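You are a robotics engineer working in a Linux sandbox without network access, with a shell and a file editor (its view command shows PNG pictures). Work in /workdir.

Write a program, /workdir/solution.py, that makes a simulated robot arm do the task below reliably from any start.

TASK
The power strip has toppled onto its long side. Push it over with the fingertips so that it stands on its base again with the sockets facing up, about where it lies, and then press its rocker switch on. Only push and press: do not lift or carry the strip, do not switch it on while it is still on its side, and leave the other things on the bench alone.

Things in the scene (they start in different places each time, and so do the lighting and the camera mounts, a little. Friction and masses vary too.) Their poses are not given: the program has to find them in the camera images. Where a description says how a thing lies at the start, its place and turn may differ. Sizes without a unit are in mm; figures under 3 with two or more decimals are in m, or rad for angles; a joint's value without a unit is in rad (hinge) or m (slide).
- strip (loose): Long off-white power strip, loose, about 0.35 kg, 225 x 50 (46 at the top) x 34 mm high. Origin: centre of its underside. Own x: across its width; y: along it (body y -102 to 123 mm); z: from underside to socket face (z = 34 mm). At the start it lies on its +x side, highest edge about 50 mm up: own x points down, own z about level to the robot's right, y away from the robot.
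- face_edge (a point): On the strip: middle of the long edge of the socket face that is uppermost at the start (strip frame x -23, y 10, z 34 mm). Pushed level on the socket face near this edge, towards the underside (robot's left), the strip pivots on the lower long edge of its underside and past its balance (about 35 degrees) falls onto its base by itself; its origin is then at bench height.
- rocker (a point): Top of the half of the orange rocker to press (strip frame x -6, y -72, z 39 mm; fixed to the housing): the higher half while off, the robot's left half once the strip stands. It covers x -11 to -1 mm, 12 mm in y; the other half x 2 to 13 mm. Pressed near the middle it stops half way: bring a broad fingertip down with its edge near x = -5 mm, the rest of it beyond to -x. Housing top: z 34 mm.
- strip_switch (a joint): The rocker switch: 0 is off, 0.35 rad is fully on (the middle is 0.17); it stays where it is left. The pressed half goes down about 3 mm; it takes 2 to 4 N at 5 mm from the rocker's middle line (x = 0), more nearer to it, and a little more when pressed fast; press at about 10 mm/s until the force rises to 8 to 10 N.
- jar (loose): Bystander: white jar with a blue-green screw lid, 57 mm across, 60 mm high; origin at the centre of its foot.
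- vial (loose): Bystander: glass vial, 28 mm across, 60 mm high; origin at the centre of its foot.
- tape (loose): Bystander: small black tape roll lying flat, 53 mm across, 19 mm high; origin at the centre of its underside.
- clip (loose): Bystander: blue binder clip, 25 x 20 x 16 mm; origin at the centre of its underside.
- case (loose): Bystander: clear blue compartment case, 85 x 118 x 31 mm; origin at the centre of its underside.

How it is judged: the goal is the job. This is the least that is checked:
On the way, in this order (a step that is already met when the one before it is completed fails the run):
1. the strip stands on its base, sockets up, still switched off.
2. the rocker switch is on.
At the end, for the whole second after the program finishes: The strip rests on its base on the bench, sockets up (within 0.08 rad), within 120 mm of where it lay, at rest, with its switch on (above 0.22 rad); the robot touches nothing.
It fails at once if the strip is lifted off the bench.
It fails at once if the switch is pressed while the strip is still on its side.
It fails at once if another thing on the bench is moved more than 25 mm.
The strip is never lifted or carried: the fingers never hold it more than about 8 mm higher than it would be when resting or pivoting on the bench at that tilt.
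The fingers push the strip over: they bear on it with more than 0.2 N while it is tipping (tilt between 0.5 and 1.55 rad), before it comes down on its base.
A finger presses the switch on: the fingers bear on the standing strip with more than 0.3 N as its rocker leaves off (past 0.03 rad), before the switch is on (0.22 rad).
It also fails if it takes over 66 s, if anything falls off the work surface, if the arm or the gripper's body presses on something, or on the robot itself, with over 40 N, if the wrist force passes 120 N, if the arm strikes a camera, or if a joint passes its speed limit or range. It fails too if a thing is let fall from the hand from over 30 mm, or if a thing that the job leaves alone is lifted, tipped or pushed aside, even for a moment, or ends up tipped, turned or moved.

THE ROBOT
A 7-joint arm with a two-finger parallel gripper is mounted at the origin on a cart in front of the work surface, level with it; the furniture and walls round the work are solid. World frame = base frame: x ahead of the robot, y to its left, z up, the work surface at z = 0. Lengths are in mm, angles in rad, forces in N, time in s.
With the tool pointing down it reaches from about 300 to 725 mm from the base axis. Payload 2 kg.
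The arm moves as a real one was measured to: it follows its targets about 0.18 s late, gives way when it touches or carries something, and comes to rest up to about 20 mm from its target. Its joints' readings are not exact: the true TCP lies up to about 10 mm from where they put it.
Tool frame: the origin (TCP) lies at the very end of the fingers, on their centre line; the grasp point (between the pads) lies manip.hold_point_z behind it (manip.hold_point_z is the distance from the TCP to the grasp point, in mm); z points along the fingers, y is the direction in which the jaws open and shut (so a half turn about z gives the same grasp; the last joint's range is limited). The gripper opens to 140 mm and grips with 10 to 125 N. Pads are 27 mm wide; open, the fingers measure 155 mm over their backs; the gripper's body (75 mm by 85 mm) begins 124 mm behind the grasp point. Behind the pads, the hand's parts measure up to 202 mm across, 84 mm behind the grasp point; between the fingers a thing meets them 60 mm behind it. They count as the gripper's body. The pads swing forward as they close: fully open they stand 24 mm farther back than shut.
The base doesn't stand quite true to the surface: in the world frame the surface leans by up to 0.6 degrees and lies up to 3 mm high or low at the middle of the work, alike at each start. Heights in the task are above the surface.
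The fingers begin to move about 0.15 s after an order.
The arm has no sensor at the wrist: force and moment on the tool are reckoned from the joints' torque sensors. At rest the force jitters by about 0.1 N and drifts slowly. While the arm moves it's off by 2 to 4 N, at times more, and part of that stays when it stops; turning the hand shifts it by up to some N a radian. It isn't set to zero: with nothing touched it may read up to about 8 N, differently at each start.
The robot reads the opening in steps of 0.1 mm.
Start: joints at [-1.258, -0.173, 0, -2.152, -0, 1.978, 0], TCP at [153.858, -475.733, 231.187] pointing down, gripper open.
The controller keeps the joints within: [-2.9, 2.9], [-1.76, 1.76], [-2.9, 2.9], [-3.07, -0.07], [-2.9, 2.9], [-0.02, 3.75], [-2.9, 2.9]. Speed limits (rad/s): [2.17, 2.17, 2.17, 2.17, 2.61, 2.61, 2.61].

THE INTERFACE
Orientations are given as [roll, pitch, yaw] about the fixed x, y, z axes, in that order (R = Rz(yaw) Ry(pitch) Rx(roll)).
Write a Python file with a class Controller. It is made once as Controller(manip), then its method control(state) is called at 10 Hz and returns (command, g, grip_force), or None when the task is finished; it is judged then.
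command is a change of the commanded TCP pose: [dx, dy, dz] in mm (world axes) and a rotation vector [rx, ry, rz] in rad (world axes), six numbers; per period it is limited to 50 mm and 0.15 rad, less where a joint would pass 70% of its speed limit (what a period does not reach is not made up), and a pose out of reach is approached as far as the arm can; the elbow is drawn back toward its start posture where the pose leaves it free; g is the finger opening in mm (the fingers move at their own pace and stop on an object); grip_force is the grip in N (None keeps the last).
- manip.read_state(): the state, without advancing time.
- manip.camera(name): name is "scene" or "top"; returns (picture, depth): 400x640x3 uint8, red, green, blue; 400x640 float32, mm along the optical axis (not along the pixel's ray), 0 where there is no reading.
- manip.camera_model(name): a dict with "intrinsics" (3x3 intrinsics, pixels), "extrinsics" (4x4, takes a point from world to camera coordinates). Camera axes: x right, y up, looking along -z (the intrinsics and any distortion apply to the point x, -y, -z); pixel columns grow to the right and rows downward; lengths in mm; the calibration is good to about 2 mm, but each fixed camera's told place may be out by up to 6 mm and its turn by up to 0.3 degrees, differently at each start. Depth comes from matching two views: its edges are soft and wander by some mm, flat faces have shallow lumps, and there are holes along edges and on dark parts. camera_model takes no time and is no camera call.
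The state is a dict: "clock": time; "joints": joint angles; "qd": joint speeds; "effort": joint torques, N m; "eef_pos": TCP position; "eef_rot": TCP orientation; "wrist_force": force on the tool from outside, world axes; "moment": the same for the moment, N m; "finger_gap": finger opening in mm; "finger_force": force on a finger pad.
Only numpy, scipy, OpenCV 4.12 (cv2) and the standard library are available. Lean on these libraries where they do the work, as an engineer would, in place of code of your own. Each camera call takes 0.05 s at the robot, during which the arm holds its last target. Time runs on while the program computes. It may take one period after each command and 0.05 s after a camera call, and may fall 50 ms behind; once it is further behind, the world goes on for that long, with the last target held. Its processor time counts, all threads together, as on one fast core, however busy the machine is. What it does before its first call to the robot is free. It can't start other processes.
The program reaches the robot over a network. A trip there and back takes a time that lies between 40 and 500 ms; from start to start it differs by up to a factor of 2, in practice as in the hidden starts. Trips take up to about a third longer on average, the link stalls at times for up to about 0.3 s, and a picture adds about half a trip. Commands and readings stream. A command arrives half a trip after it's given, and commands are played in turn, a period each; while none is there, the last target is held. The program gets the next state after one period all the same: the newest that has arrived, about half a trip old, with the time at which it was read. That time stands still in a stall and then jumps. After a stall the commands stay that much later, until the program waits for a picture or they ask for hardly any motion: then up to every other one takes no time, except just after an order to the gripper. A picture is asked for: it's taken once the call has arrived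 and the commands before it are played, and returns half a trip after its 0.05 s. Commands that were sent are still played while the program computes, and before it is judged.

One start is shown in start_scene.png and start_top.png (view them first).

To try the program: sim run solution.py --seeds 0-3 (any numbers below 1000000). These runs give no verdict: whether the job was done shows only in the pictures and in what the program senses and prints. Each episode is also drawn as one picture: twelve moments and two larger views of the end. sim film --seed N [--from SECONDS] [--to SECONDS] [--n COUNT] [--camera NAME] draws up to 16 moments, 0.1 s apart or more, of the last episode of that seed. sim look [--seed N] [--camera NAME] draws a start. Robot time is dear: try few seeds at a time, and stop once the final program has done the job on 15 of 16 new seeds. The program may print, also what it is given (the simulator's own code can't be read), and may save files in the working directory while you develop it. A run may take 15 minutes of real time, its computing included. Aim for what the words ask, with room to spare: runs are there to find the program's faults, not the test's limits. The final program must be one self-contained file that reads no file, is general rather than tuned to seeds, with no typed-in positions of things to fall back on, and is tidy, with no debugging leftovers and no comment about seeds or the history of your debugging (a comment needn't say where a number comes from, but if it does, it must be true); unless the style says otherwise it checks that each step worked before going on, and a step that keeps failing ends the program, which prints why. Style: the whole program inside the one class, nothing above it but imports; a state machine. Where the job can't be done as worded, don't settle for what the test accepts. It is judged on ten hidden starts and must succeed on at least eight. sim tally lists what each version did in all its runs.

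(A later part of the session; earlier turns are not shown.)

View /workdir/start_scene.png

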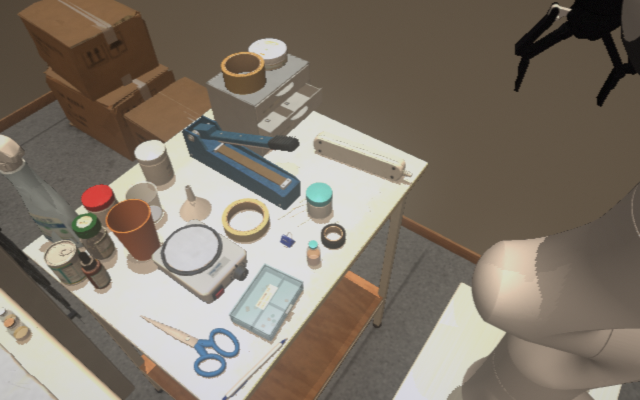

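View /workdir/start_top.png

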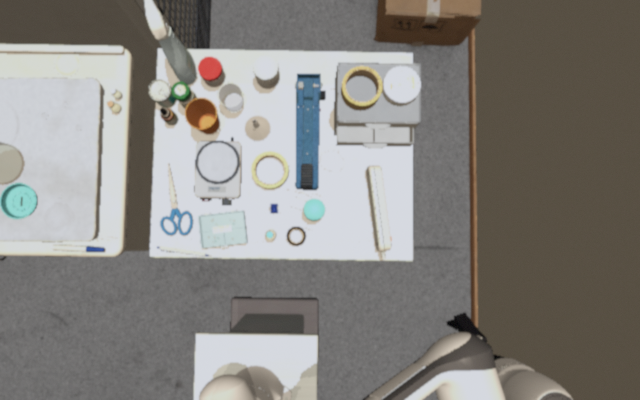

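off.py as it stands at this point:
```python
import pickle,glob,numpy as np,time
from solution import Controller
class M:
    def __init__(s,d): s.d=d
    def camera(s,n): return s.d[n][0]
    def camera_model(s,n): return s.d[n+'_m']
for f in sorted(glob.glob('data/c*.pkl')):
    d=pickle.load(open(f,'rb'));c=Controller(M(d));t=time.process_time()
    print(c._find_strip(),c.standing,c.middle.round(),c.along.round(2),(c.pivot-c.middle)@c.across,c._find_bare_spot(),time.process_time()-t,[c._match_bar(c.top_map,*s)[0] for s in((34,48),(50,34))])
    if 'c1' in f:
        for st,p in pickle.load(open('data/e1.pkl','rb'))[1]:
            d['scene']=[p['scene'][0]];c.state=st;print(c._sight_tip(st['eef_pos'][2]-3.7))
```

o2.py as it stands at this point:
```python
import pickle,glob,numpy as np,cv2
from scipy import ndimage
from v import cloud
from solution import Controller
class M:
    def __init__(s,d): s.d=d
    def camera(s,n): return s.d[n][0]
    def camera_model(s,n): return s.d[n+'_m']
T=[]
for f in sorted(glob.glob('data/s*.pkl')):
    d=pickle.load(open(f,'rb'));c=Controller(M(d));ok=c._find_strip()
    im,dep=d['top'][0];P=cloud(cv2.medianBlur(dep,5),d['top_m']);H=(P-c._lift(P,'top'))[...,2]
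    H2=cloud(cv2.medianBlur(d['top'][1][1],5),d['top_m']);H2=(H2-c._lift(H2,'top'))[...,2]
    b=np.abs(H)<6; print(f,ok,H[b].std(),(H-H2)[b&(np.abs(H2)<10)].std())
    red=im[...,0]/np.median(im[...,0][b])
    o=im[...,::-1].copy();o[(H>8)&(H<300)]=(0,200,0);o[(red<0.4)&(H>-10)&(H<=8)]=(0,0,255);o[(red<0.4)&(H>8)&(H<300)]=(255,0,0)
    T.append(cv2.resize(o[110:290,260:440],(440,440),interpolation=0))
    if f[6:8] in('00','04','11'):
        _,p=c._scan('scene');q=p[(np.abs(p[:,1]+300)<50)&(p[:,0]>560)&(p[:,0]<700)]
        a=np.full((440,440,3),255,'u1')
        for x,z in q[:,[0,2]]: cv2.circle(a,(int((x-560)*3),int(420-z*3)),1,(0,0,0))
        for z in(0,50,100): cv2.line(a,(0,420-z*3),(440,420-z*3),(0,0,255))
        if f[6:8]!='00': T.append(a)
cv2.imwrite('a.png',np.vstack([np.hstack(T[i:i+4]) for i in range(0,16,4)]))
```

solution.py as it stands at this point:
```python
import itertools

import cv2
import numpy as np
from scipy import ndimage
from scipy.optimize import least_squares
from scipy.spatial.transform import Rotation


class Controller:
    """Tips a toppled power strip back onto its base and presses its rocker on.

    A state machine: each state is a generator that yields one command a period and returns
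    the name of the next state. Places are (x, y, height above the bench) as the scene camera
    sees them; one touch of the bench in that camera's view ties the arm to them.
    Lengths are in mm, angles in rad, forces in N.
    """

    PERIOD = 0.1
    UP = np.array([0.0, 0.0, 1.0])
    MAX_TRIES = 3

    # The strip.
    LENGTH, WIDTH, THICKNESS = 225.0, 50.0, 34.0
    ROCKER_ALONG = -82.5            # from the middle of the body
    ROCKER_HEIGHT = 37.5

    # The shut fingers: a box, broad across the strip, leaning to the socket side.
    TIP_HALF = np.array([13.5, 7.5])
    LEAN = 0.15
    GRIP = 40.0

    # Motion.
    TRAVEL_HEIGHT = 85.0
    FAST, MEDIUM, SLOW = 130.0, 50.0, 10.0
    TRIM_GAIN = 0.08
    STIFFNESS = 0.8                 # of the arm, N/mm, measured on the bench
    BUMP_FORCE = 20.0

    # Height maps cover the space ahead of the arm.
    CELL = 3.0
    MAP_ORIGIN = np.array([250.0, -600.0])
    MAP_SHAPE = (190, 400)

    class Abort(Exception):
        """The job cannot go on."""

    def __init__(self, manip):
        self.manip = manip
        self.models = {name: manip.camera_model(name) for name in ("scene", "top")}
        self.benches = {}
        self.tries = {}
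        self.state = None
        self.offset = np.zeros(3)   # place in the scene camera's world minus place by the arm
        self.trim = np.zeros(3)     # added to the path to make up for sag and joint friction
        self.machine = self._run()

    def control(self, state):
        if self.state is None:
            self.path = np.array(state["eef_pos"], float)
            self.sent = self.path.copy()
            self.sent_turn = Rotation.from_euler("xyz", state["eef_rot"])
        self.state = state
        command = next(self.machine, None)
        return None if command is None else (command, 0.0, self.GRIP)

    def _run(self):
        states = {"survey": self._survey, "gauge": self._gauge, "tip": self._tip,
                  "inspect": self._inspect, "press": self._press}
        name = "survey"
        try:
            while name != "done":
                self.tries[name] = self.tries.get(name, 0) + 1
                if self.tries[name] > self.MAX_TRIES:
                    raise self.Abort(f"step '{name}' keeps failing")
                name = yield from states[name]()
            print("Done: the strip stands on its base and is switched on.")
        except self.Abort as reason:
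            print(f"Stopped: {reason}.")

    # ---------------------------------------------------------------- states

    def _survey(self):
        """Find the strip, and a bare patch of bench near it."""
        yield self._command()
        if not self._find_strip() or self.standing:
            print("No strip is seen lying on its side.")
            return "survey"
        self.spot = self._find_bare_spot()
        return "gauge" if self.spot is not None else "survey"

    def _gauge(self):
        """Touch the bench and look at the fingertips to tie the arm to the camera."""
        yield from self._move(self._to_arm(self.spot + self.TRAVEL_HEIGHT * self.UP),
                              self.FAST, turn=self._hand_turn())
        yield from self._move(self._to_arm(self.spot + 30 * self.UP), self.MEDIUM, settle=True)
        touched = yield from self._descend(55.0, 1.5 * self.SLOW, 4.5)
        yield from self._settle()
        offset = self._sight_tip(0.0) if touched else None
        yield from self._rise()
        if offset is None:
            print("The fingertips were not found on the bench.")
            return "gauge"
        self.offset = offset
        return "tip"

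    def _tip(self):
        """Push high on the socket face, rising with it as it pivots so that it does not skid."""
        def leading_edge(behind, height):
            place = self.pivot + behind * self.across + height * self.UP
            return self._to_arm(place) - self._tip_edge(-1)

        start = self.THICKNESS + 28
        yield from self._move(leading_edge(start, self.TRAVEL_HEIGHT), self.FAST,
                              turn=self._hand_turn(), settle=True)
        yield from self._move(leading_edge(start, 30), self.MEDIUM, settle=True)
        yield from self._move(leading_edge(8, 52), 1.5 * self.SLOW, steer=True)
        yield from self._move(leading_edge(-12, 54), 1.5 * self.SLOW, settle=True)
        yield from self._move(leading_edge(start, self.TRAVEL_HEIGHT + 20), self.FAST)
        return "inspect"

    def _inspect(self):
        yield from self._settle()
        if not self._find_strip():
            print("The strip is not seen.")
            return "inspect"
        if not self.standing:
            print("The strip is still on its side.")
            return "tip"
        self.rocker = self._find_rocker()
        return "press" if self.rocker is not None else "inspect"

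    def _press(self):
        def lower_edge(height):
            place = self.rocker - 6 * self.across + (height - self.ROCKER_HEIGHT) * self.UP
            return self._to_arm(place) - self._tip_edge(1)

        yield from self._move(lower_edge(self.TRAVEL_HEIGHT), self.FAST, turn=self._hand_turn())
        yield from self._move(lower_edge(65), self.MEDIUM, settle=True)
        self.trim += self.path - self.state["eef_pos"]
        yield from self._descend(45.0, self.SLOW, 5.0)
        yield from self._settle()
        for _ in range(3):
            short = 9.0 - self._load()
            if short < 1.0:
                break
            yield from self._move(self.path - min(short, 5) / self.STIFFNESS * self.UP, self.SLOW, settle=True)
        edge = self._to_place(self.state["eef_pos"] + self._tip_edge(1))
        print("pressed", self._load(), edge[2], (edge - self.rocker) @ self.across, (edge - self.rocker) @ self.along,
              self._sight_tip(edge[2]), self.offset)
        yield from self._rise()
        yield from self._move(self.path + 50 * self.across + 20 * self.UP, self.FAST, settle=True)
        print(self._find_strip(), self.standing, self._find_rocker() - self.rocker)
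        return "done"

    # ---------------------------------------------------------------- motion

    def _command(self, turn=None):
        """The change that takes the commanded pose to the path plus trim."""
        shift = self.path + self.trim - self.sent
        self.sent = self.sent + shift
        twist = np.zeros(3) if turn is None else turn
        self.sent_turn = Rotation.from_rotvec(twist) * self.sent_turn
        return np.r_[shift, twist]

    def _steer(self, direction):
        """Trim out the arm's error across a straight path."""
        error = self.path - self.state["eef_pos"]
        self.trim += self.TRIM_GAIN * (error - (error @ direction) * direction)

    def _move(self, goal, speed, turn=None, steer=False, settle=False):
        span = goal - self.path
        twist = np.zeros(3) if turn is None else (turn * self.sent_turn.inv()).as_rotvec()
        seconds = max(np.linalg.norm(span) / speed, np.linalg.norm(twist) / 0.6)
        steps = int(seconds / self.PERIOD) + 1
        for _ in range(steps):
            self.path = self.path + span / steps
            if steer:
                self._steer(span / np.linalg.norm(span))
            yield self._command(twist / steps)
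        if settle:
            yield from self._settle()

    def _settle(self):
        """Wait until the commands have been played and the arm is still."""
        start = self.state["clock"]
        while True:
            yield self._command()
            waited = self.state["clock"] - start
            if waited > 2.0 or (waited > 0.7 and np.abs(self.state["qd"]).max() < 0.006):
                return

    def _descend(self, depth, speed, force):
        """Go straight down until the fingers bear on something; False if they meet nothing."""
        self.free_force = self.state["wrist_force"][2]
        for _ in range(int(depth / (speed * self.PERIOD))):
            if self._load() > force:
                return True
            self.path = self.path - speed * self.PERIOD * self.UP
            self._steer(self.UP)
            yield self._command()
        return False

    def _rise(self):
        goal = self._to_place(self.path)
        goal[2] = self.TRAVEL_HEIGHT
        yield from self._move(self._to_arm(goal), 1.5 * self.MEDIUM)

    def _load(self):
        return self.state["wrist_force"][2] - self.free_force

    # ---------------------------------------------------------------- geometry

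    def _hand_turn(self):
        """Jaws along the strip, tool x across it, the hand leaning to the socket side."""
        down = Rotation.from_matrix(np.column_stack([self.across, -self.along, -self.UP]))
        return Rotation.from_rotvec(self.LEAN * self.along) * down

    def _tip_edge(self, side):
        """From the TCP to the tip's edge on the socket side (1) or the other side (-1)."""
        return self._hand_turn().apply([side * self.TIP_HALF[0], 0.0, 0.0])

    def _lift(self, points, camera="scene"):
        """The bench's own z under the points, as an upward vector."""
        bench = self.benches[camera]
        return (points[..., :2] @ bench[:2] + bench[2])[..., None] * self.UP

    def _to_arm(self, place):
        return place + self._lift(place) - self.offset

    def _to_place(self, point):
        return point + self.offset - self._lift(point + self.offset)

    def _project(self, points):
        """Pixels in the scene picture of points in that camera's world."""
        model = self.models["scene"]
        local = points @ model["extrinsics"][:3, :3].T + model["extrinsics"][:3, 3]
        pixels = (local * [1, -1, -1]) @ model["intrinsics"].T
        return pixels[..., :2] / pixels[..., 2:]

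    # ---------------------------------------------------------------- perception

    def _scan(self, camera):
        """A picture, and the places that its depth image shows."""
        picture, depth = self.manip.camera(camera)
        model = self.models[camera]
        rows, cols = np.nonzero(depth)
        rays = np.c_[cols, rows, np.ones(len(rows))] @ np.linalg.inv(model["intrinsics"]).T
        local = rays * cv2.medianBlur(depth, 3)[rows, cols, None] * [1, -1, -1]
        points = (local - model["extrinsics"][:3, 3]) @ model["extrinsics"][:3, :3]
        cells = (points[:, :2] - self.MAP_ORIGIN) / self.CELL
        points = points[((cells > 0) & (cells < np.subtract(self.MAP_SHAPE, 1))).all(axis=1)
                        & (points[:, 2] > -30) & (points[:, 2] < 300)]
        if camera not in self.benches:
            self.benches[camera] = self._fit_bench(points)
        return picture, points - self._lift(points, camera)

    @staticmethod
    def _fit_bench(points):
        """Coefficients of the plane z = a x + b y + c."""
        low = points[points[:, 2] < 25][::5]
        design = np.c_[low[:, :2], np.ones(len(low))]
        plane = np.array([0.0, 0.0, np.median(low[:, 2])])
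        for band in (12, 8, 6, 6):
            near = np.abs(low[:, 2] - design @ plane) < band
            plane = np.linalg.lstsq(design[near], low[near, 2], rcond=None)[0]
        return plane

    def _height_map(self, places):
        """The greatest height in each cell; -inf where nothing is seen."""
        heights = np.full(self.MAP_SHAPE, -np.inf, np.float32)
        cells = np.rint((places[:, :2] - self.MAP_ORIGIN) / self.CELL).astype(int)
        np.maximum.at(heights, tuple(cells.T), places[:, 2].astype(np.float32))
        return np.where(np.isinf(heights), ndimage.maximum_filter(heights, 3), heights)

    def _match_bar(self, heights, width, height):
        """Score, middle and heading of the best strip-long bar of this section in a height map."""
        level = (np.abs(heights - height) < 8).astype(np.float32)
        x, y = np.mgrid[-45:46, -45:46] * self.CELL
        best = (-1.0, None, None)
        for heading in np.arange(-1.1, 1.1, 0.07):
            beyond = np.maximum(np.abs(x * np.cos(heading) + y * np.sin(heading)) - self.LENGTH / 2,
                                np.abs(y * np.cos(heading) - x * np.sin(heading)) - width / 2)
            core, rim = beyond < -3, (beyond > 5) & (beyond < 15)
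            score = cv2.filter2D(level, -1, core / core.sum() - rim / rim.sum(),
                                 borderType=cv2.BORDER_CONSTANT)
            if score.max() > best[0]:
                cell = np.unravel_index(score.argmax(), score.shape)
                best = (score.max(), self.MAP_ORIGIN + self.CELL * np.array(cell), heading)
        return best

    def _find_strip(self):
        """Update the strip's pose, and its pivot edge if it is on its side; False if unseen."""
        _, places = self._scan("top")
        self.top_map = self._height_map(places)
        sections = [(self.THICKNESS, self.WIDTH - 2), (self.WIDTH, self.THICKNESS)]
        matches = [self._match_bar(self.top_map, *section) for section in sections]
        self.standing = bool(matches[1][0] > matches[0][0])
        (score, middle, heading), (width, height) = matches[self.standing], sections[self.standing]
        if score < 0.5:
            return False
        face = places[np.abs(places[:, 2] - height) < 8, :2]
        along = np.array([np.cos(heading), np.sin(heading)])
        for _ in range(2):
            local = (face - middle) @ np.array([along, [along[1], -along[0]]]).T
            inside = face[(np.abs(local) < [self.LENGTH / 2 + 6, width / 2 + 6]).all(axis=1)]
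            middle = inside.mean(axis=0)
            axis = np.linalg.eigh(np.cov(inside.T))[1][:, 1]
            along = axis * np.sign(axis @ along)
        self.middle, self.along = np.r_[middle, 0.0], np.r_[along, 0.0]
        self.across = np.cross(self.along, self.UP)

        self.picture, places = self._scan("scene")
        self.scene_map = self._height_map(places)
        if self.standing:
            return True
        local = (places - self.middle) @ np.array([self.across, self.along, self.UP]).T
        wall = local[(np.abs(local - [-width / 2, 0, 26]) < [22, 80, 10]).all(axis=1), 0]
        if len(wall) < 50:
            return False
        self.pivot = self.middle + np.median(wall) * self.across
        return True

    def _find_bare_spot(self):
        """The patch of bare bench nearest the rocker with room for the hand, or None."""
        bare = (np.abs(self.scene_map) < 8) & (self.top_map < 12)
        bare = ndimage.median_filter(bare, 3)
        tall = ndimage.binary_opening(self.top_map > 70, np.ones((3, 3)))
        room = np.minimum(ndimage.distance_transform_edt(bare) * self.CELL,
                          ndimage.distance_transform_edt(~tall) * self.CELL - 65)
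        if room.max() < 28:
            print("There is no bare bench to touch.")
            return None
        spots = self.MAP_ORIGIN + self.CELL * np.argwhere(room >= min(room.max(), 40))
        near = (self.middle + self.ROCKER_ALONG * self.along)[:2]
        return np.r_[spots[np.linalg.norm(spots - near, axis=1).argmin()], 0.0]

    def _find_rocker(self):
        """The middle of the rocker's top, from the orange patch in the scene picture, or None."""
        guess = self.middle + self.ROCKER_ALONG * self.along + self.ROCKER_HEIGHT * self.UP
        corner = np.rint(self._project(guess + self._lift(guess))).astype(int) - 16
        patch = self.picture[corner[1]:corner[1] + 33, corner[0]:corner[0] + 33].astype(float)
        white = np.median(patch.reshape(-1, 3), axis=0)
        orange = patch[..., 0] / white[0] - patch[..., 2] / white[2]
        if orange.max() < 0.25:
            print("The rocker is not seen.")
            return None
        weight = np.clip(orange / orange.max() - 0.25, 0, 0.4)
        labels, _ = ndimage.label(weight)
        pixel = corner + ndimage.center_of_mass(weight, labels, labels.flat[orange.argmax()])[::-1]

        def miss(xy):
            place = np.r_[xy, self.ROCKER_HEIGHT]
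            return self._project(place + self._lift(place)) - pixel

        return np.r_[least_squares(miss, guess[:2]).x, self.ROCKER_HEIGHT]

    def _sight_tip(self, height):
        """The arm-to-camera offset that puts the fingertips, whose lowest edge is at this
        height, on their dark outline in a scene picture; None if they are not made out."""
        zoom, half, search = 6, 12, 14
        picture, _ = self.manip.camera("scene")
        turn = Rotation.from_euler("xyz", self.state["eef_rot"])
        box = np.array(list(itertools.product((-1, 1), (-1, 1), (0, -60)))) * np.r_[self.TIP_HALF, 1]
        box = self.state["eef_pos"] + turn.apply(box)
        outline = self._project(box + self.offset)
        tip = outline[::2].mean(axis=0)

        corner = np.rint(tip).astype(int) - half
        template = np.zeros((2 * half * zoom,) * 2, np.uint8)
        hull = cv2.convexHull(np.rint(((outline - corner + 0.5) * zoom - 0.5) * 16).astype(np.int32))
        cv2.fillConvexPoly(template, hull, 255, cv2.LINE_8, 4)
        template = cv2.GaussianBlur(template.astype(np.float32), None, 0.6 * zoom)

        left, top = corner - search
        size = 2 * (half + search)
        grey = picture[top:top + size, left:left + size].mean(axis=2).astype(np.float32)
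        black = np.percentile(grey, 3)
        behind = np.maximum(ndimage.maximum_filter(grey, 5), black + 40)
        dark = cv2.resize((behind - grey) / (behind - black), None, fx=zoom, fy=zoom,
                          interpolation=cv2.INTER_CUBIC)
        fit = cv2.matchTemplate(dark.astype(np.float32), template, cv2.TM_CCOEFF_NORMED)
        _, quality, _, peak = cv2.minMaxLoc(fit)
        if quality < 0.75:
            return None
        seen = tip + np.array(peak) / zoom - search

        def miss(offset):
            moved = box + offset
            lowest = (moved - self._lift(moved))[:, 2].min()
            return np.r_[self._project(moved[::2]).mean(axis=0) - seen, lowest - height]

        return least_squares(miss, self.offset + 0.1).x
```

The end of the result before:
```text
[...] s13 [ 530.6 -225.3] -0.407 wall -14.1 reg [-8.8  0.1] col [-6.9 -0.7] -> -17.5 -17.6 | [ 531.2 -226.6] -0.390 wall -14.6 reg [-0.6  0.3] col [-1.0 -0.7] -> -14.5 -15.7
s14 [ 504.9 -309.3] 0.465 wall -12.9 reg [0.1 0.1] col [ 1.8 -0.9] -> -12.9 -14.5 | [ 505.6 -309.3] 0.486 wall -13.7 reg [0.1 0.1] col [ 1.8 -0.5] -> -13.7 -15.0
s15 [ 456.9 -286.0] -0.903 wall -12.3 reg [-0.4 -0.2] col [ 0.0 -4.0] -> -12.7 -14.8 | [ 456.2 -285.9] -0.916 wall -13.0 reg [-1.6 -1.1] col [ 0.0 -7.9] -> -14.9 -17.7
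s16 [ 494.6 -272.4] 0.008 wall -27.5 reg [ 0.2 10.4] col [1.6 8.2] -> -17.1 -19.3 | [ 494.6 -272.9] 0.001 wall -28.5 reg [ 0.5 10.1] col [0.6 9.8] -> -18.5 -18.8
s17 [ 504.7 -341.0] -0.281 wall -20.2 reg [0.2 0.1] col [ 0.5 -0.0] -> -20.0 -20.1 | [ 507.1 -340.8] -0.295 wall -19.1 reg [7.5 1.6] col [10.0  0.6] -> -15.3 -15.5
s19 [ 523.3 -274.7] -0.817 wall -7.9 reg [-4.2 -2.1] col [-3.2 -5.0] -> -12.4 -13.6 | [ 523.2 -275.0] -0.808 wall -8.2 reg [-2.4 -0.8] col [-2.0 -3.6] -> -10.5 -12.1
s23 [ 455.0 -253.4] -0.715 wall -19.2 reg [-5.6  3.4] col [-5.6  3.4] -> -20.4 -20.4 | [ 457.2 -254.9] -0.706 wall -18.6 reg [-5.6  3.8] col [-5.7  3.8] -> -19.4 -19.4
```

```bash
cd /workdir; cat > solution.py <<'E'
import itertools

import cv2
import numpy as np
from scipy import ndimage
from scipy.optimize import least_squares
from scipy.spatial.transform import Rotation


class Controller:
    """Tips a toppled power strip back onto its base and presses its rocker on.

    A state machine: each state is a generator that yields one command a period and returns
    the name of the next state.

        survey -> gauge -> plan -> tip -> inspect -> press -> done
                            |  ^-----------' |
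                            '-> make_room ---'

    A "place" is (x, y, height above the bench) as the scene camera sees it; one touch of the
    bench in that camera's view ties the arm to such places. "Along" is the strip's length,
    away from the robot; "across" points to the robot's right, where the sockets face at first.
    Lengths are in mm, angles in rad, forces in N, times in s.
    """

    PERIOD = 0.1
    UP = np.array([0.0, 0.0, 1.0])
    MAX_TRIES = {"survey": 3, "gauge": 2, "plan": 5, "make_room": 2, "tip": 3,
                 "inspect": 7, "press": 3}

    # The strip.
    LENGTH, WIDTH, THICKNESS = 225.0, 50.0, 34.0
    ROCKER_ALONG = -82.5            # from the middle of the body
    ROCKER_HEIGHT = 37.5
    ROOM_NEEDED, ROOM_WANTED = 58.0, 72.0   # bare bench beside the underside, to fall onto

    # The hand.
    TIP_HALF = np.array([13.5, 7.5])        # the shut fingertips, in tool x and y
    OPEN, OPEN_SETBACK = 140.0, 24.0
    LEAN = 0.15                     # keeps the hand away from things beyond the strip
    GRIP = 40.0

    # Motion.
    TRAVEL_HEIGHT = 85.0
    FAST, MEDIUM, PUSH, PRESS = 220.0, 70.0, 18.0, 10.0
    TURN_RATE = 1.0
    TRIM_GAIN = 0.08
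    STIFFNESS = 0.8                 # of the arm pressing down, N/mm
    BUMP_FORCE = 25.0

    # Height maps cover the space ahead of the arm.
    CELL = 3.0
    MAP_ORIGIN = np.array([250.0, -600.0])
    MAP_SHAPE = (190, 400)

    class Abort(Exception):
        """The job cannot go on."""

    def __init__(self, manip):
        self.manip = manip
        self.models = {name: manip.camera_model(name) for name in ("scene", "top")}
        self.benches = {}
        self.top_shift = None       # from the top camera's places to the scene camera's
        self.offset = np.zeros(3)   # from the arm's readings to the scene camera's world
        self.trim = np.zeros(3)     # added to the path to make up for sag and joint friction
        self.opening = 0.0
        self.tries = dict.fromkeys(self.MAX_TRIES, 0)
        self.state = None
        self.machine = self._run()

    def control(self, state):
        if self.state is None:
            self.home = np.array(state["eef_pos"], float)
            self.path, self.sent = self.home.copy(), self.home.copy()
            self.sent_turn = Rotation.from_euler("xyz", state["eef_rot"])
            self.idle_force = np.array(state["wrist_force"], float)
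        self.state = state
        command = next(self.machine, None)
        return None if command is None else (command, self.opening, self.GRIP)

    def _run(self):
        states = {"survey": self._survey, "gauge": self._gauge, "plan": self._plan,
                  "make_room": self._make_room, "tip": self._tip, "inspect": self._inspect,
                  "press": self._press}
        name = "survey"
        try:
            while name != "done":
                self.tries[name] += 1
                if self.tries[name] > self.MAX_TRIES[name]:
                    raise self.Abort(f"step '{name}' keeps failing")
                name = yield from states[name]()
            print("Done: the strip stands on its base and is switched on.")
        except self.Abort as reason:
            print(f"Stopped: {reason}.")

    # ---------------------------------------------------------------- states

    def _survey(self):
        """Find the strip, and a bare patch of bench near it."""
        yield self._command()
        if not self._find_strip() or self.standing:
            print("No strip is seen lying on its side.")
            return "survey"
        self.spot = self._find_bare_spot()
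        return "survey" if self.spot is None else "gauge"

    def _gauge(self):
        """Touch the bench and look at the fingertips to tie the arm to the camera."""
        yield from self._move(self._to_arm(self.spot + self.TRAVEL_HEIGHT * self.UP),
                              self.FAST, turn=self._leaning())
        yield from self._move(self._to_arm(self.spot + 26 * self.UP), self.MEDIUM)
        yield from self._settle()
        touched = yield from self._descend(60.0, 1.5 * self.PRESS, 4.5)
        offset = self._sight_tip(0.0) if touched else None
        yield from self._rise()
        if offset is None:
            print("The fingertips were not found on the bench.")
            return "gauge"
        self.offset = offset
        return "plan"

    def _plan(self):
        """Tip the strip only if it has room to fall."""
        yield self._command()
        return "tip" if self._room(self.LENGTH / 2 + 5) >= self.ROOM_NEEDED else "make_room"

    def _make_room(self):
        """Slide the strip away from its neighbour with one finger of the open hand, pushing so
        low on the underside that it stays on its side. The other finger stays far from it."""
        def pad(across, height):
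            return self._to_arm(self.pivot + (across + self.OPEN / 2) * self.across
                                + (height - self.OPEN_SETBACK) * self.UP)

        slide = self.ROOM_WANTED - self._room(self.LENGTH / 2 + 5)
        if self._room(20.0) < 16 or self._room(25.0, side=1) < self.OPEN + slide - 20:
            raise self.Abort("the strip has no room to fall and no finger fits beside it")
        if not self._on_bench(self.middle + (slide + 30) * self.across):
            raise self.Abort("the strip has no room to fall and is too near the edge to slide")

        upright = Rotation.from_matrix(np.column_stack([self.along, self.across, -self.UP]))
        yield from self._move(pad(-8, self.TRAVEL_HEIGHT + self.OPEN_SETBACK), self.FAST, upright)
        self.opening = self.OPEN
        yield from self._move(pad(-8, 78), self.MEDIUM)
        yield from self._line_up()
        yield from self._move(pad(-8, 11), 0.6 * self.MEDIUM, steer=True)
        yield from self._settle()
        yield from self._move(pad(slide + 4, 11), self.PUSH, steer=True)
        yield from self._settle()
        yield from self._move(pad(0, 11), self.MEDIUM)
        yield from self._move(pad(0, self.TRAVEL_HEIGHT + self.OPEN_SETBACK), 1.5 * self.MEDIUM)
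        self.opening = 0.0
        yield from self._move(self.home, self.FAST, turn=self._leaning())
        return "inspect"

    def _tip(self):
        """Push high on the socket face, rising with it as it pivots so that it does not skid."""
        def leading_edge(across, height):
            place = self.pivot + across * self.across + height * self.UP
            return self._to_arm(place) - self._tip_edge(-1)

        if self._room(25.0, side=1) < 70:
            raise self.Abort("there is no room for the fingers in front of the sockets")
        start = self.THICKNESS + 28
        yield from self._move(leading_edge(start, self.TRAVEL_HEIGHT), self.FAST, self._leaning())
        yield from self._move(leading_edge(start, 30), self.MEDIUM)
        yield from self._line_up()
        yield from self._move(leading_edge(8, 52), self.PUSH, steer=True)
        yield from self._move(leading_edge(-14, 54), self.PUSH)
        yield from self._settle()
        yield from self._move(leading_edge(self.THICKNESS, self.TRAVEL_HEIGHT), 2 * self.MEDIUM)
        yield from self._move(self.home, self.FAST)
        return "inspect"

    def _inspect(self):
        """With the arm out of the cameras' way, see how the strip lies now."""
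        yield from self._settle()
        if not self._find_strip():
            print("The strip is not seen on its side or on its base.")
            return "inspect"
        if not self.standing:
            return "plan"
        self.rocker = self._find_rocker()
        return "inspect" if self.rocker is None else "press"

    def _press(self):
        def lower_edge(height):
            place = self.rocker - 6 * self.across + (height - self.ROCKER_HEIGHT) * self.UP
            return self._to_arm(place) - self._tip_edge(1)

        yield from self._move(lower_edge(self.TRAVEL_HEIGHT + 10), self.FAST, self._leaning())
        yield from self._move(lower_edge(62), self.MEDIUM)
        yield from self._line_up()
        yield from self._descend(45.0, self.PRESS, 5.0)
        for _ in range(3):
            short = 9.0 - self._load()
            if short < 1.0:
                break
            yield from self._move(self.path - min(short, 5) / self.STIFFNESS * self.UP, self.PRESS)
            yield from self._settle()
        edge = self._to_place(self.state["eef_pos"] + self._tip_edge(1))
        print("pressed", self._load(), edge[2], (edge - self.rocker) @ self.across, (edge - self.rocker) @ self.along,
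              self._sight_tip(edge[2]), self.offset)
        yield from self._rise()
        yield from self._move(self.home, self.FAST)
        yield from self._settle()
        print(self._find_strip(), self.standing, self._find_rocker() - self.rocker)
        return "done"

    # ---------------------------------------------------------------- motion

    def _command(self, twist=(0.0, 0.0, 0.0)):
        """The change that takes the commanded pose to the path plus trim."""
        if np.linalg.norm(self.state["wrist_force"] - self.idle_force) > self.BUMP_FORCE:
            raise self.Abort("the hand has run into something")
        shift = self.path + self.trim - self.sent
        self.sent = self.sent + shift
        self.sent_turn = Rotation.from_rotvec(twist) * self.sent_turn
        return np.r_[shift, twist]

    def _steer(self, direction):
        """Trim out the arm's error across a straight path."""
        error = self.path - self.state["eef_pos"]
        self.trim += self.TRIM_GAIN * (error - (error @ direction) * direction)

    def _move(self, goal, speed, turn=None, steer=False):
        span = goal - self.path
        twist = np.zeros(3) if turn is None else (turn * self.sent_turn.inv()).as_rotvec()
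        seconds = max(np.linalg.norm(span) / speed, np.linalg.norm(twist) / self.TURN_RATE)
        steps = int(seconds / self.PERIOD) + 1
        for _ in range(steps):
            self.path = self.path + span / steps
            if steer:
                self._steer(span / np.linalg.norm(span))
            yield self._command(twist / steps)

    def _settle(self):
        """Wait until the commands have been played and arm and fingers are still."""
        start = self.state["clock"]
        while True:
            yield self._command()
            waited = self.state["clock"] - start
            still = (np.abs(self.state["qd"]).max() < 0.01
                     and abs(self.state["finger_gap"] - self.opening) < 2)
            if waited > 2.5 or (waited > 0.7 and still):
                return

    def _line_up(self):
        """Come to rest, and trim out the level error that is left."""
        yield from self._settle()
        self.trim[:2] += (self.path - self.state["eef_pos"])[:2]

    def _descend(self, depth, speed, force):
        """Go straight down until the fingers bear on something; False if they meet nothing."""
        self.free_force = self.state["wrist_force"][2]
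        for _ in range(int(depth / (speed * self.PERIOD))):
            if self._load() > force:
                break
            self.path = self.path - speed * self.PERIOD * self.UP
            self._steer(self.UP)
            yield self._command()
        yield from self._settle()
        return self._load() > force

    def _rise(self):
        goal = self._to_place(self.path)
        goal[2] = self.TRAVEL_HEIGHT
        yield from self._move(self._to_arm(goal), 1.5 * self.MEDIUM)

    def _load(self):
        return self.state["wrist_force"][2] - self.free_force

    # ---------------------------------------------------------------- geometry

    def _leaning(self):
        """The hand's turn with the jaws along the strip and the wrist leaning across it."""
        down = Rotation.from_matrix(np.column_stack([self.across, -self.along, -self.UP]))
        return Rotation.from_rotvec(self.LEAN * self.along) * down

    def _tip_edge(self, side):
        """From the TCP to the leaning tip's lower (1) or leading (-1) edge."""
        return self._leaning().apply([side * self.TIP_HALF[0], 0.0, 0.0])

    def _lift(self, points, camera="scene"):
        """The bench's own z under the points, as an upward vector."""
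        bench = self.benches[camera]
        return (points[..., :2] @ bench[:2] + bench[2])[..., None] * self.UP

    def _to_arm(self, place):
        return place + self._lift(place) - self.offset

    def _to_place(self, point):
        return point + self.offset - self._lift(point + self.offset)

    def _to_strip(self, places):
        """Places as (across, along, height) from the middle of the strip."""
        return (places - self.middle) @ np.array([self.across, self.along, self.UP]).T

    def _project(self, points):
        """Pixels in the scene picture of points in that camera's world."""
        model = self.models["scene"]
        local = points @ model["extrinsics"][:3, :3].T + model["extrinsics"][:3, 3]
        pixels = (local * [1, -1, -1]) @ model["intrinsics"].T
        return pixels[..., :2] / pixels[..., 2:]

    def _sample(self, heights, places, order=0):
        """A height map's values at places."""
        cells = (np.atleast_2d(places)[:, :2] - self.MAP_ORIGIN) / self.CELL
        return ndimage.map_coordinates(heights, cells.T, order=order, mode="nearest")

    def _on_bench(self, place):
        return self._sample(ndimage.median_filter(self.top_map, 5), place)[0] > -15

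    def _room(self, half_length, side=-1):
        """The free width beside the lying strip's underside (-1) or socket face (1)."""
        across, along, _ = self._to_strip(self.things).T
        gaps = side * across[np.abs(along) < half_length] - self.THICKNESS / 2
        gaps = np.sort(gaps[gaps > 12])     # nearer points are the strip's own blurred edge
        return gaps[3] if len(gaps) > 3 else np.inf

    # ---------------------------------------------------------------- perception

    def _scan(self, camera, frames):
        """A picture, and the places and colours that it shows, averaged over some frames."""
        pictures, depths = zip(*(self.manip.camera(camera) for _ in range(frames)))
        picture = np.mean(pictures, axis=0)
        depth = np.sum(depths, axis=0) / np.maximum(np.count_nonzero(depths, axis=0), 1)
        depth = cv2.medianBlur(depth.astype(np.float32), 3)
        model = self.models[camera]
        rows, cols = np.nonzero(depth)
        rays = np.c_[cols, rows, np.ones(len(rows))] @ np.linalg.inv(model["intrinsics"]).T
        local = rays * depth[rows, cols, None] * [1, -1, -1]
        points = (local - model["extrinsics"][:3, 3]) @ model["extrinsics"][:3, :3]
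        near = (points[:, 0] > self.MAP_ORIGIN[0]) & (points[:, 2] > -30) & (points[:, 2] < 300)
        points, colours = points[near], picture[rows[near], cols[near]]
        if camera not in self.benches:
            self.benches[camera] = self._fit_bench(points[np.hypot(*points.T[:2]) < 750])
        return picture, points - self._lift(points, camera), colours

    @staticmethod
    def _fit_bench(points):
        """Coefficients of the plane z = a x + b y + c."""
        low = points[points[:, 2] < 25][::5]
        design = np.c_[low[:, :2], np.ones(len(low))]
        plane = np.array([0.0, 0.0, np.median(low[:, 2])])
        for band in (12, 8, 6, 6):
            near = np.abs(low[:, 2] - design @ plane) < band
            plane = np.linalg.lstsq(design[near], low[near, 2], rcond=None)[0]
        return plane

    def _height_map(self, places):
        """The greatest height in each cell; far below the bench where nothing is seen."""
        unseen = -50.0
        cells = np.rint((places[:, :2] - self.MAP_ORIGIN) / self.CELL).astype(int)
        inside = ((cells >= 0) & (cells < self.MAP_SHAPE)).all(axis=1)
        heights = np.full(self.MAP_SHAPE, unseen)
        np.maximum.at(heights, tuple(cells[inside].T), places[inside, 2])
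        return np.where(heights == unseen, ndimage.maximum_filter(heights, 3), heights)

    def _register(self, top_places, scene_places):
        """The level shift that best lays the top camera's heights over the scene camera's."""
        heights = ndimage.gaussian_filter(self._height_map(top_places).clip(-10), 0.7)
        raised = scene_places[(scene_places[:, 2] > 10) & (np.hypot(*scene_places.T[:2]) < 750)][::3]

        def miss(shift):
            return self._sample(heights, raised[:, :2] - shift, order=1) - raised[:, 2]

        return np.r_[least_squares(miss, np.zeros(2), loss="cauchy", f_scale=4, x_scale=5).x, 0.0]

    def _match_bar(self, width, height):
        """Score, middle and heading of the best strip-long bar of this section in the top view."""
        level = (np.abs(self.top_map - height) < 8).astype(np.float32)
        x, y = np.mgrid[-45:46, -45:46] * self.CELL
        best = (-1.0, None, None)
        for heading in np.arange(-1.4, 1.41, 0.08):
            beyond = np.maximum(np.abs(x * np.cos(heading) + y * np.sin(heading)) - self.LENGTH / 2,
                                np.abs(y * np.cos(heading) - x * np.sin(heading)) - width / 2)
            core, rim = beyond < -3, (beyond > 5) & (beyond < 15)
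            score = cv2.filter2D(level, -1, core / core.sum() - rim / rim.sum(),
                                 borderType=cv2.BORDER_CONSTANT)
            if score.max() > best[0]:
                cell = np.unravel_index(score.argmax(), score.shape)
                best = (score.max(), self.MAP_ORIGIN + self.CELL * np.array(cell), heading)
        return best

    def _find_strip(self):
        """Look with both cameras and update the strip's pose; False if it is not made out."""
        _, top, colours = self._scan("top", 2)
        self.picture, scene, _ = self._scan("scene", 1)
        if self.top_shift is None:
            self.top_shift = self._register(top, scene)
        top += self.top_shift
        self.top_map, self.scene_map = self._height_map(top), self._height_map(scene)

        sections = [(self.THICKNESS, self.WIDTH - 2), (self.WIDTH, self.THICKNESS)]
        matches = [self._match_bar(*section) for section in sections]
        self.standing = bool(matches[1][0] > matches[0][0])
        score, middle, heading = matches[self.standing]
        width, height = sections[self.standing]
        if score < 0.6:
            return False
        face = top[np.abs(top[:, 2] - height) < 8]
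        self._set_pose(middle, [np.cos(heading), np.sin(heading)])
        for _ in range(2):
            within = np.abs(self._to_strip(face)[:, :2]) < [width / 2 + 6, self.LENGTH / 2 + 6]
            inside = face[within.all(axis=1), :2]
            self._set_pose(inside.mean(axis=0), np.linalg.eigh(np.cov(inside.T))[1][:, 1])
        if self.standing:
            return True

        self._find_things(top, colours)
        local = self._to_strip(scene)
        underside = local[(np.abs(local - [-width / 2, 0, 26]) < [14, 70, 10]).all(axis=1), 0]
        if len(underside) < 50:
            return False
        self.pivot = self.middle + (np.median(underside) - 1) * self.across
        return True

    def _set_pose(self, middle, axis):
        self.middle = np.r_[middle, 0.0]
        self.along = np.r_[axis, 0.0] * np.sign(axis[0])
        self.across = np.cross(self.along, self.UP)

    def _find_things(self, places, colours):
        """Places taken up on the bench: what is raised, unless the scene camera sees bare
        bench under it, and what is bluer than the bench, for the clip hardly shows in depth."""
        tint = colours / np.median(colours[np.abs(places[:, 2]) < 5], axis=0)
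        blue = (tint[:, 2] > 1.2 * tint[:, 0]) & (tint[:, 0] < 0.7)
        overhangs = np.abs(self._sample(self.scene_map, places)) < 5
        self.things = places[((places[:, 2] > 9) & ~overhangs) | (blue & (places[:, 2] < 20))]

    def _find_bare_spot(self):
        """The patch of bare bench nearest the rocker with room for the hand, or None."""
        bare = ndimage.median_filter((np.abs(self.scene_map) < 8) & (self.top_map > -15), 3)
        taken = ndimage.binary_opening(self._height_map(self.things) > -30, np.ones((4, 4)))
        tall = ndimage.binary_opening(self.top_map > 70, np.ones((3, 3)))
        room = np.minimum(ndimage.distance_transform_edt(bare & ~taken) * self.CELL,
                          ndimage.distance_transform_edt(~tall) * self.CELL - 65)
        if room.max() < 28:
            print("There is no bare bench to touch.")
            return None
        spots = self.MAP_ORIGIN + self.CELL * np.argwhere(room >= min(room.max(), 40))
        near = (self.middle + self.ROCKER_ALONG * self.along)[:2]
        return np.r_[spots[np.linalg.norm(spots - near, axis=1).argmin()], 0.0]

    def _find_rocker(self):
        """The middle of the rocker's top, from the orange patch in the scene picture, or None."""
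        guess = self.middle + self.ROCKER_ALONG * self.along + self.ROCKER_HEIGHT * self.UP
        corner = np.rint(self._project(guess + self._lift(guess))).astype(int) - 16
        patch = self.picture[corner[1]:corner[1] + 33, corner[0]:corner[0] + 33]
        white = np.median(patch.reshape(-1, 3), axis=0)
        orange = patch[..., 0] / white[0] - patch[..., 2] / white[2]
        if orange.max() < 0.25:
            print("The rocker is not seen.")
            return None
        weight = np.clip(orange / orange.max() - 0.25, 0, 0.4)
        labels, _ = ndimage.label(weight)
        pixel = corner + ndimage.center_of_mass(weight, labels, labels.flat[orange.argmax()])[::-1]

        def miss(xy):
            place = np.r_[xy, self.ROCKER_HEIGHT]
            return self._project(place + self._lift(place)) - pixel

        return np.r_[least_squares(miss, guess[:2]).x, self.ROCKER_HEIGHT]

    def _sight_tip(self, height):
        """The arm-to-camera offset that puts the fingertips, whose lowest edge is at this
        height, on their dark outline in a scene picture; None if they are not made out."""
        zoom, half, search = 6, 12, 14
        picture, _ = self.manip.camera("scene")
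        turn = Rotation.from_euler("xyz", self.state["eef_rot"])
        box = np.array(list(itertools.product((-1, 1), (-1, 1), (0, -60)))) * np.r_[self.TIP_HALF, 1]
        box = self.state["eef_pos"] + turn.apply(box)
        outline = self._project(box + self.offset)
        tip = outline[::2].mean(axis=0)

        corner = np.rint(tip).astype(int) - half
        template = np.zeros((2 * half * zoom,) * 2, np.uint8)
        hull = cv2.convexHull(np.rint(((outline - corner + 0.5) * zoom - 0.5) * 16).astype(np.int32))
        cv2.fillConvexPoly(template, hull, 255, cv2.LINE_8, 4)
        template = cv2.GaussianBlur(template.astype(np.float32), None, 0.6 * zoom)

        left, top = corner - search
        size = 2 * (half + search)
        grey = picture[top:top + size, left:left + size].mean(axis=2).astype(np.float32)
        black = np.percentile(grey, 3)
        behind = np.maximum(ndimage.maximum_filter(grey, 5), black + 40)
        dark = cv2.resize((behind - grey) / (behind - black), None, fx=zoom, fy=zoom,
                          interpolation=cv2.INTER_CUBIC)
        fit = cv2.matchTemplate(dark.astype(np.float32), template, cv2.TM_CCOEFF_NORMED)
        _, quality, _, peak = cv2.minMaxLoc(fit)
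        if quality < 0.75:
            return None
        seen = tip + np.array(peak) / zoom - search

        def miss(change):
            moved = box + self.offset + change
            lowest = (moved - self._lift(moved))[:, 2].min()
            return np.r_[self._project(moved[::2]).mean(axis=0) - seen, lowest - height]

        return self.offset + least_squares(miss, np.zeros(3)).x
E
cat > off.py <<'E'
import pickle,glob,numpy as np,time,cv2
from solution import Controller
np.set_printoptions(precision=1,suppress=True,linewidth=200,floatmode='fixed')
class M:
    def __init__(s,d): s.d=d;s.i=0
    def camera(s,n): s.i+=1;return s.d[n][s.i%2]
    def camera_model(s,n): return s.d[n+'_m']
T=[]
for f in sorted(glob.glob('data/s*.pkl')):
    d=pickle.load(open(f,'rb'));c=Controller(M(d));t=time.process_time()
    ok=c._find_strip();sp=c._find_bare_spot()
    print(f[5:8],ok,c.middle,c.top_shift,'wall %.1f'%((c.pivot-c.middle)@c.across),sp,'room %.0f mid %.0f right %.0f'%(c._room(117),c._room(20),c._room(25,1)),'%.2f'%(time.process_time()-t),c._match_bar(34,48)[0].round(2))
    a=np.full((440,440,3),255,'u1')
    for x,y,z in c._to_strip(c.things): cv2.circle(a,(int(250+x*1.3),int(220-y*1.3)),1,(0,0,0))
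    x,y,_=c._to_strip(sp);cv2.circle(a,(int(250+x*1.3),int(220-y*1.3)),17,(0,200,0),2)
    cv2.rectangle(a,(250-87,220-146),(250-22,220+146),(0,0,255));cv2.putText(a,f[5:8],(380,420),0,.8,(255,0,0));T.append(a)
T+=[a*0]*(16-len(T))
cv2.imwrite('a.png',np.vstack([np.hstack(T[i:i+4]) for i in range(0,16,4)]))
E
python3 off.py
```

View /workdir/a.png

```text
s00 True [ 515.4 -239.1    0.0] [2.3 7.4 0.0] wall -16.7 [ 388.0 -285.0    0.0] room 71 mid 71 right 586 0.76 0.93
s01 True [ 497.9 -341.3    0.0] [ 6.0 -6.0  0.0] wall -16.8 [ 439.0 -252.0    0.0] room 71 mid 175 right 506 0.74 0.96
s02 True [ 473.1 -333.8    0.0] [-6.6  3.3  0.0] wall -15.7 [ 433.0 -240.0    0.0] room 101 mid 181 right inf 0.74 0.94
s03 True [ 485.2 -343.0    0.0] [-10.3  -0.9   0.0] wall -17.9 [ 460.0 -252.0    0.0] room 75 mid 195 right inf 0.75 0.89
s04 True [ 516.0 -330.3    0.0] [ 0.5 -0.4  0.0] wall -16.3 [ 454.0 -252.0    0.0] room 13 mid 155 right 494 0.73 0.91
s05 True [ 503.0 -203.5    0.0] [3.0 1.1 0.0] wall -15.5 [ 388.0 -273.0    0.0] room 35 mid 43 right 615 0.74 0.93
s11 True [ 520.2 -326.7    0.0] [3.5 0.4 0.0] wall -15.4 [ 445.0 -246.0    0.0] room 13 mid 151 right 501 0.69 0.88
s13 True [ 520.1 -224.6    0.0] [-10.7   1.3   0.0] wall -18.3 [ 391.0 -231.0    0.0] room 14 mid 54 right 635 0.72 0.89
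s14 True [ 507.4 -310.5    0.0] [ 2.0 -1.4  0.0] wall -16.5 [ 406.0 -291.0    0.0] room 39 mid 149 right 557 0.73 0.92
s15 True [ 452.9 -290.9    0.0] [-4.1 -4.2  0.0] wall -20.1 [ 382.0 -309.0    0.0] room 116 mid 178 right inf 0.72 0.9
s16 True [ 495.5 -261.1    0.0] [ 0.3 11.5  0.0] wall -17.7 [ 406.0 -198.0    0.0] room 22 mid 22 right 552 0.75 0.92
s17 True [ 513.3 -339.9    0.0] [6.9 1.3 0.0] wall -17.3 [ 454.0 -255.0    0.0] room 38 mid 127 right 493 0.73 0.93
s19 True [ 515.6 -279.6    0.0] [-7.9 -4.6  0.0] wall -17.9 [ 397.0 -243.0    0.0] room 39 mid 147 right inf 0.75 0.92
s23 True [ 448.4 -249.3    0.0] [-7.6  5.0  0.0] wall -21.5 [ 382.0 -285.0    0.0] room 44 mid 83 right inf 0.76 0.91
```

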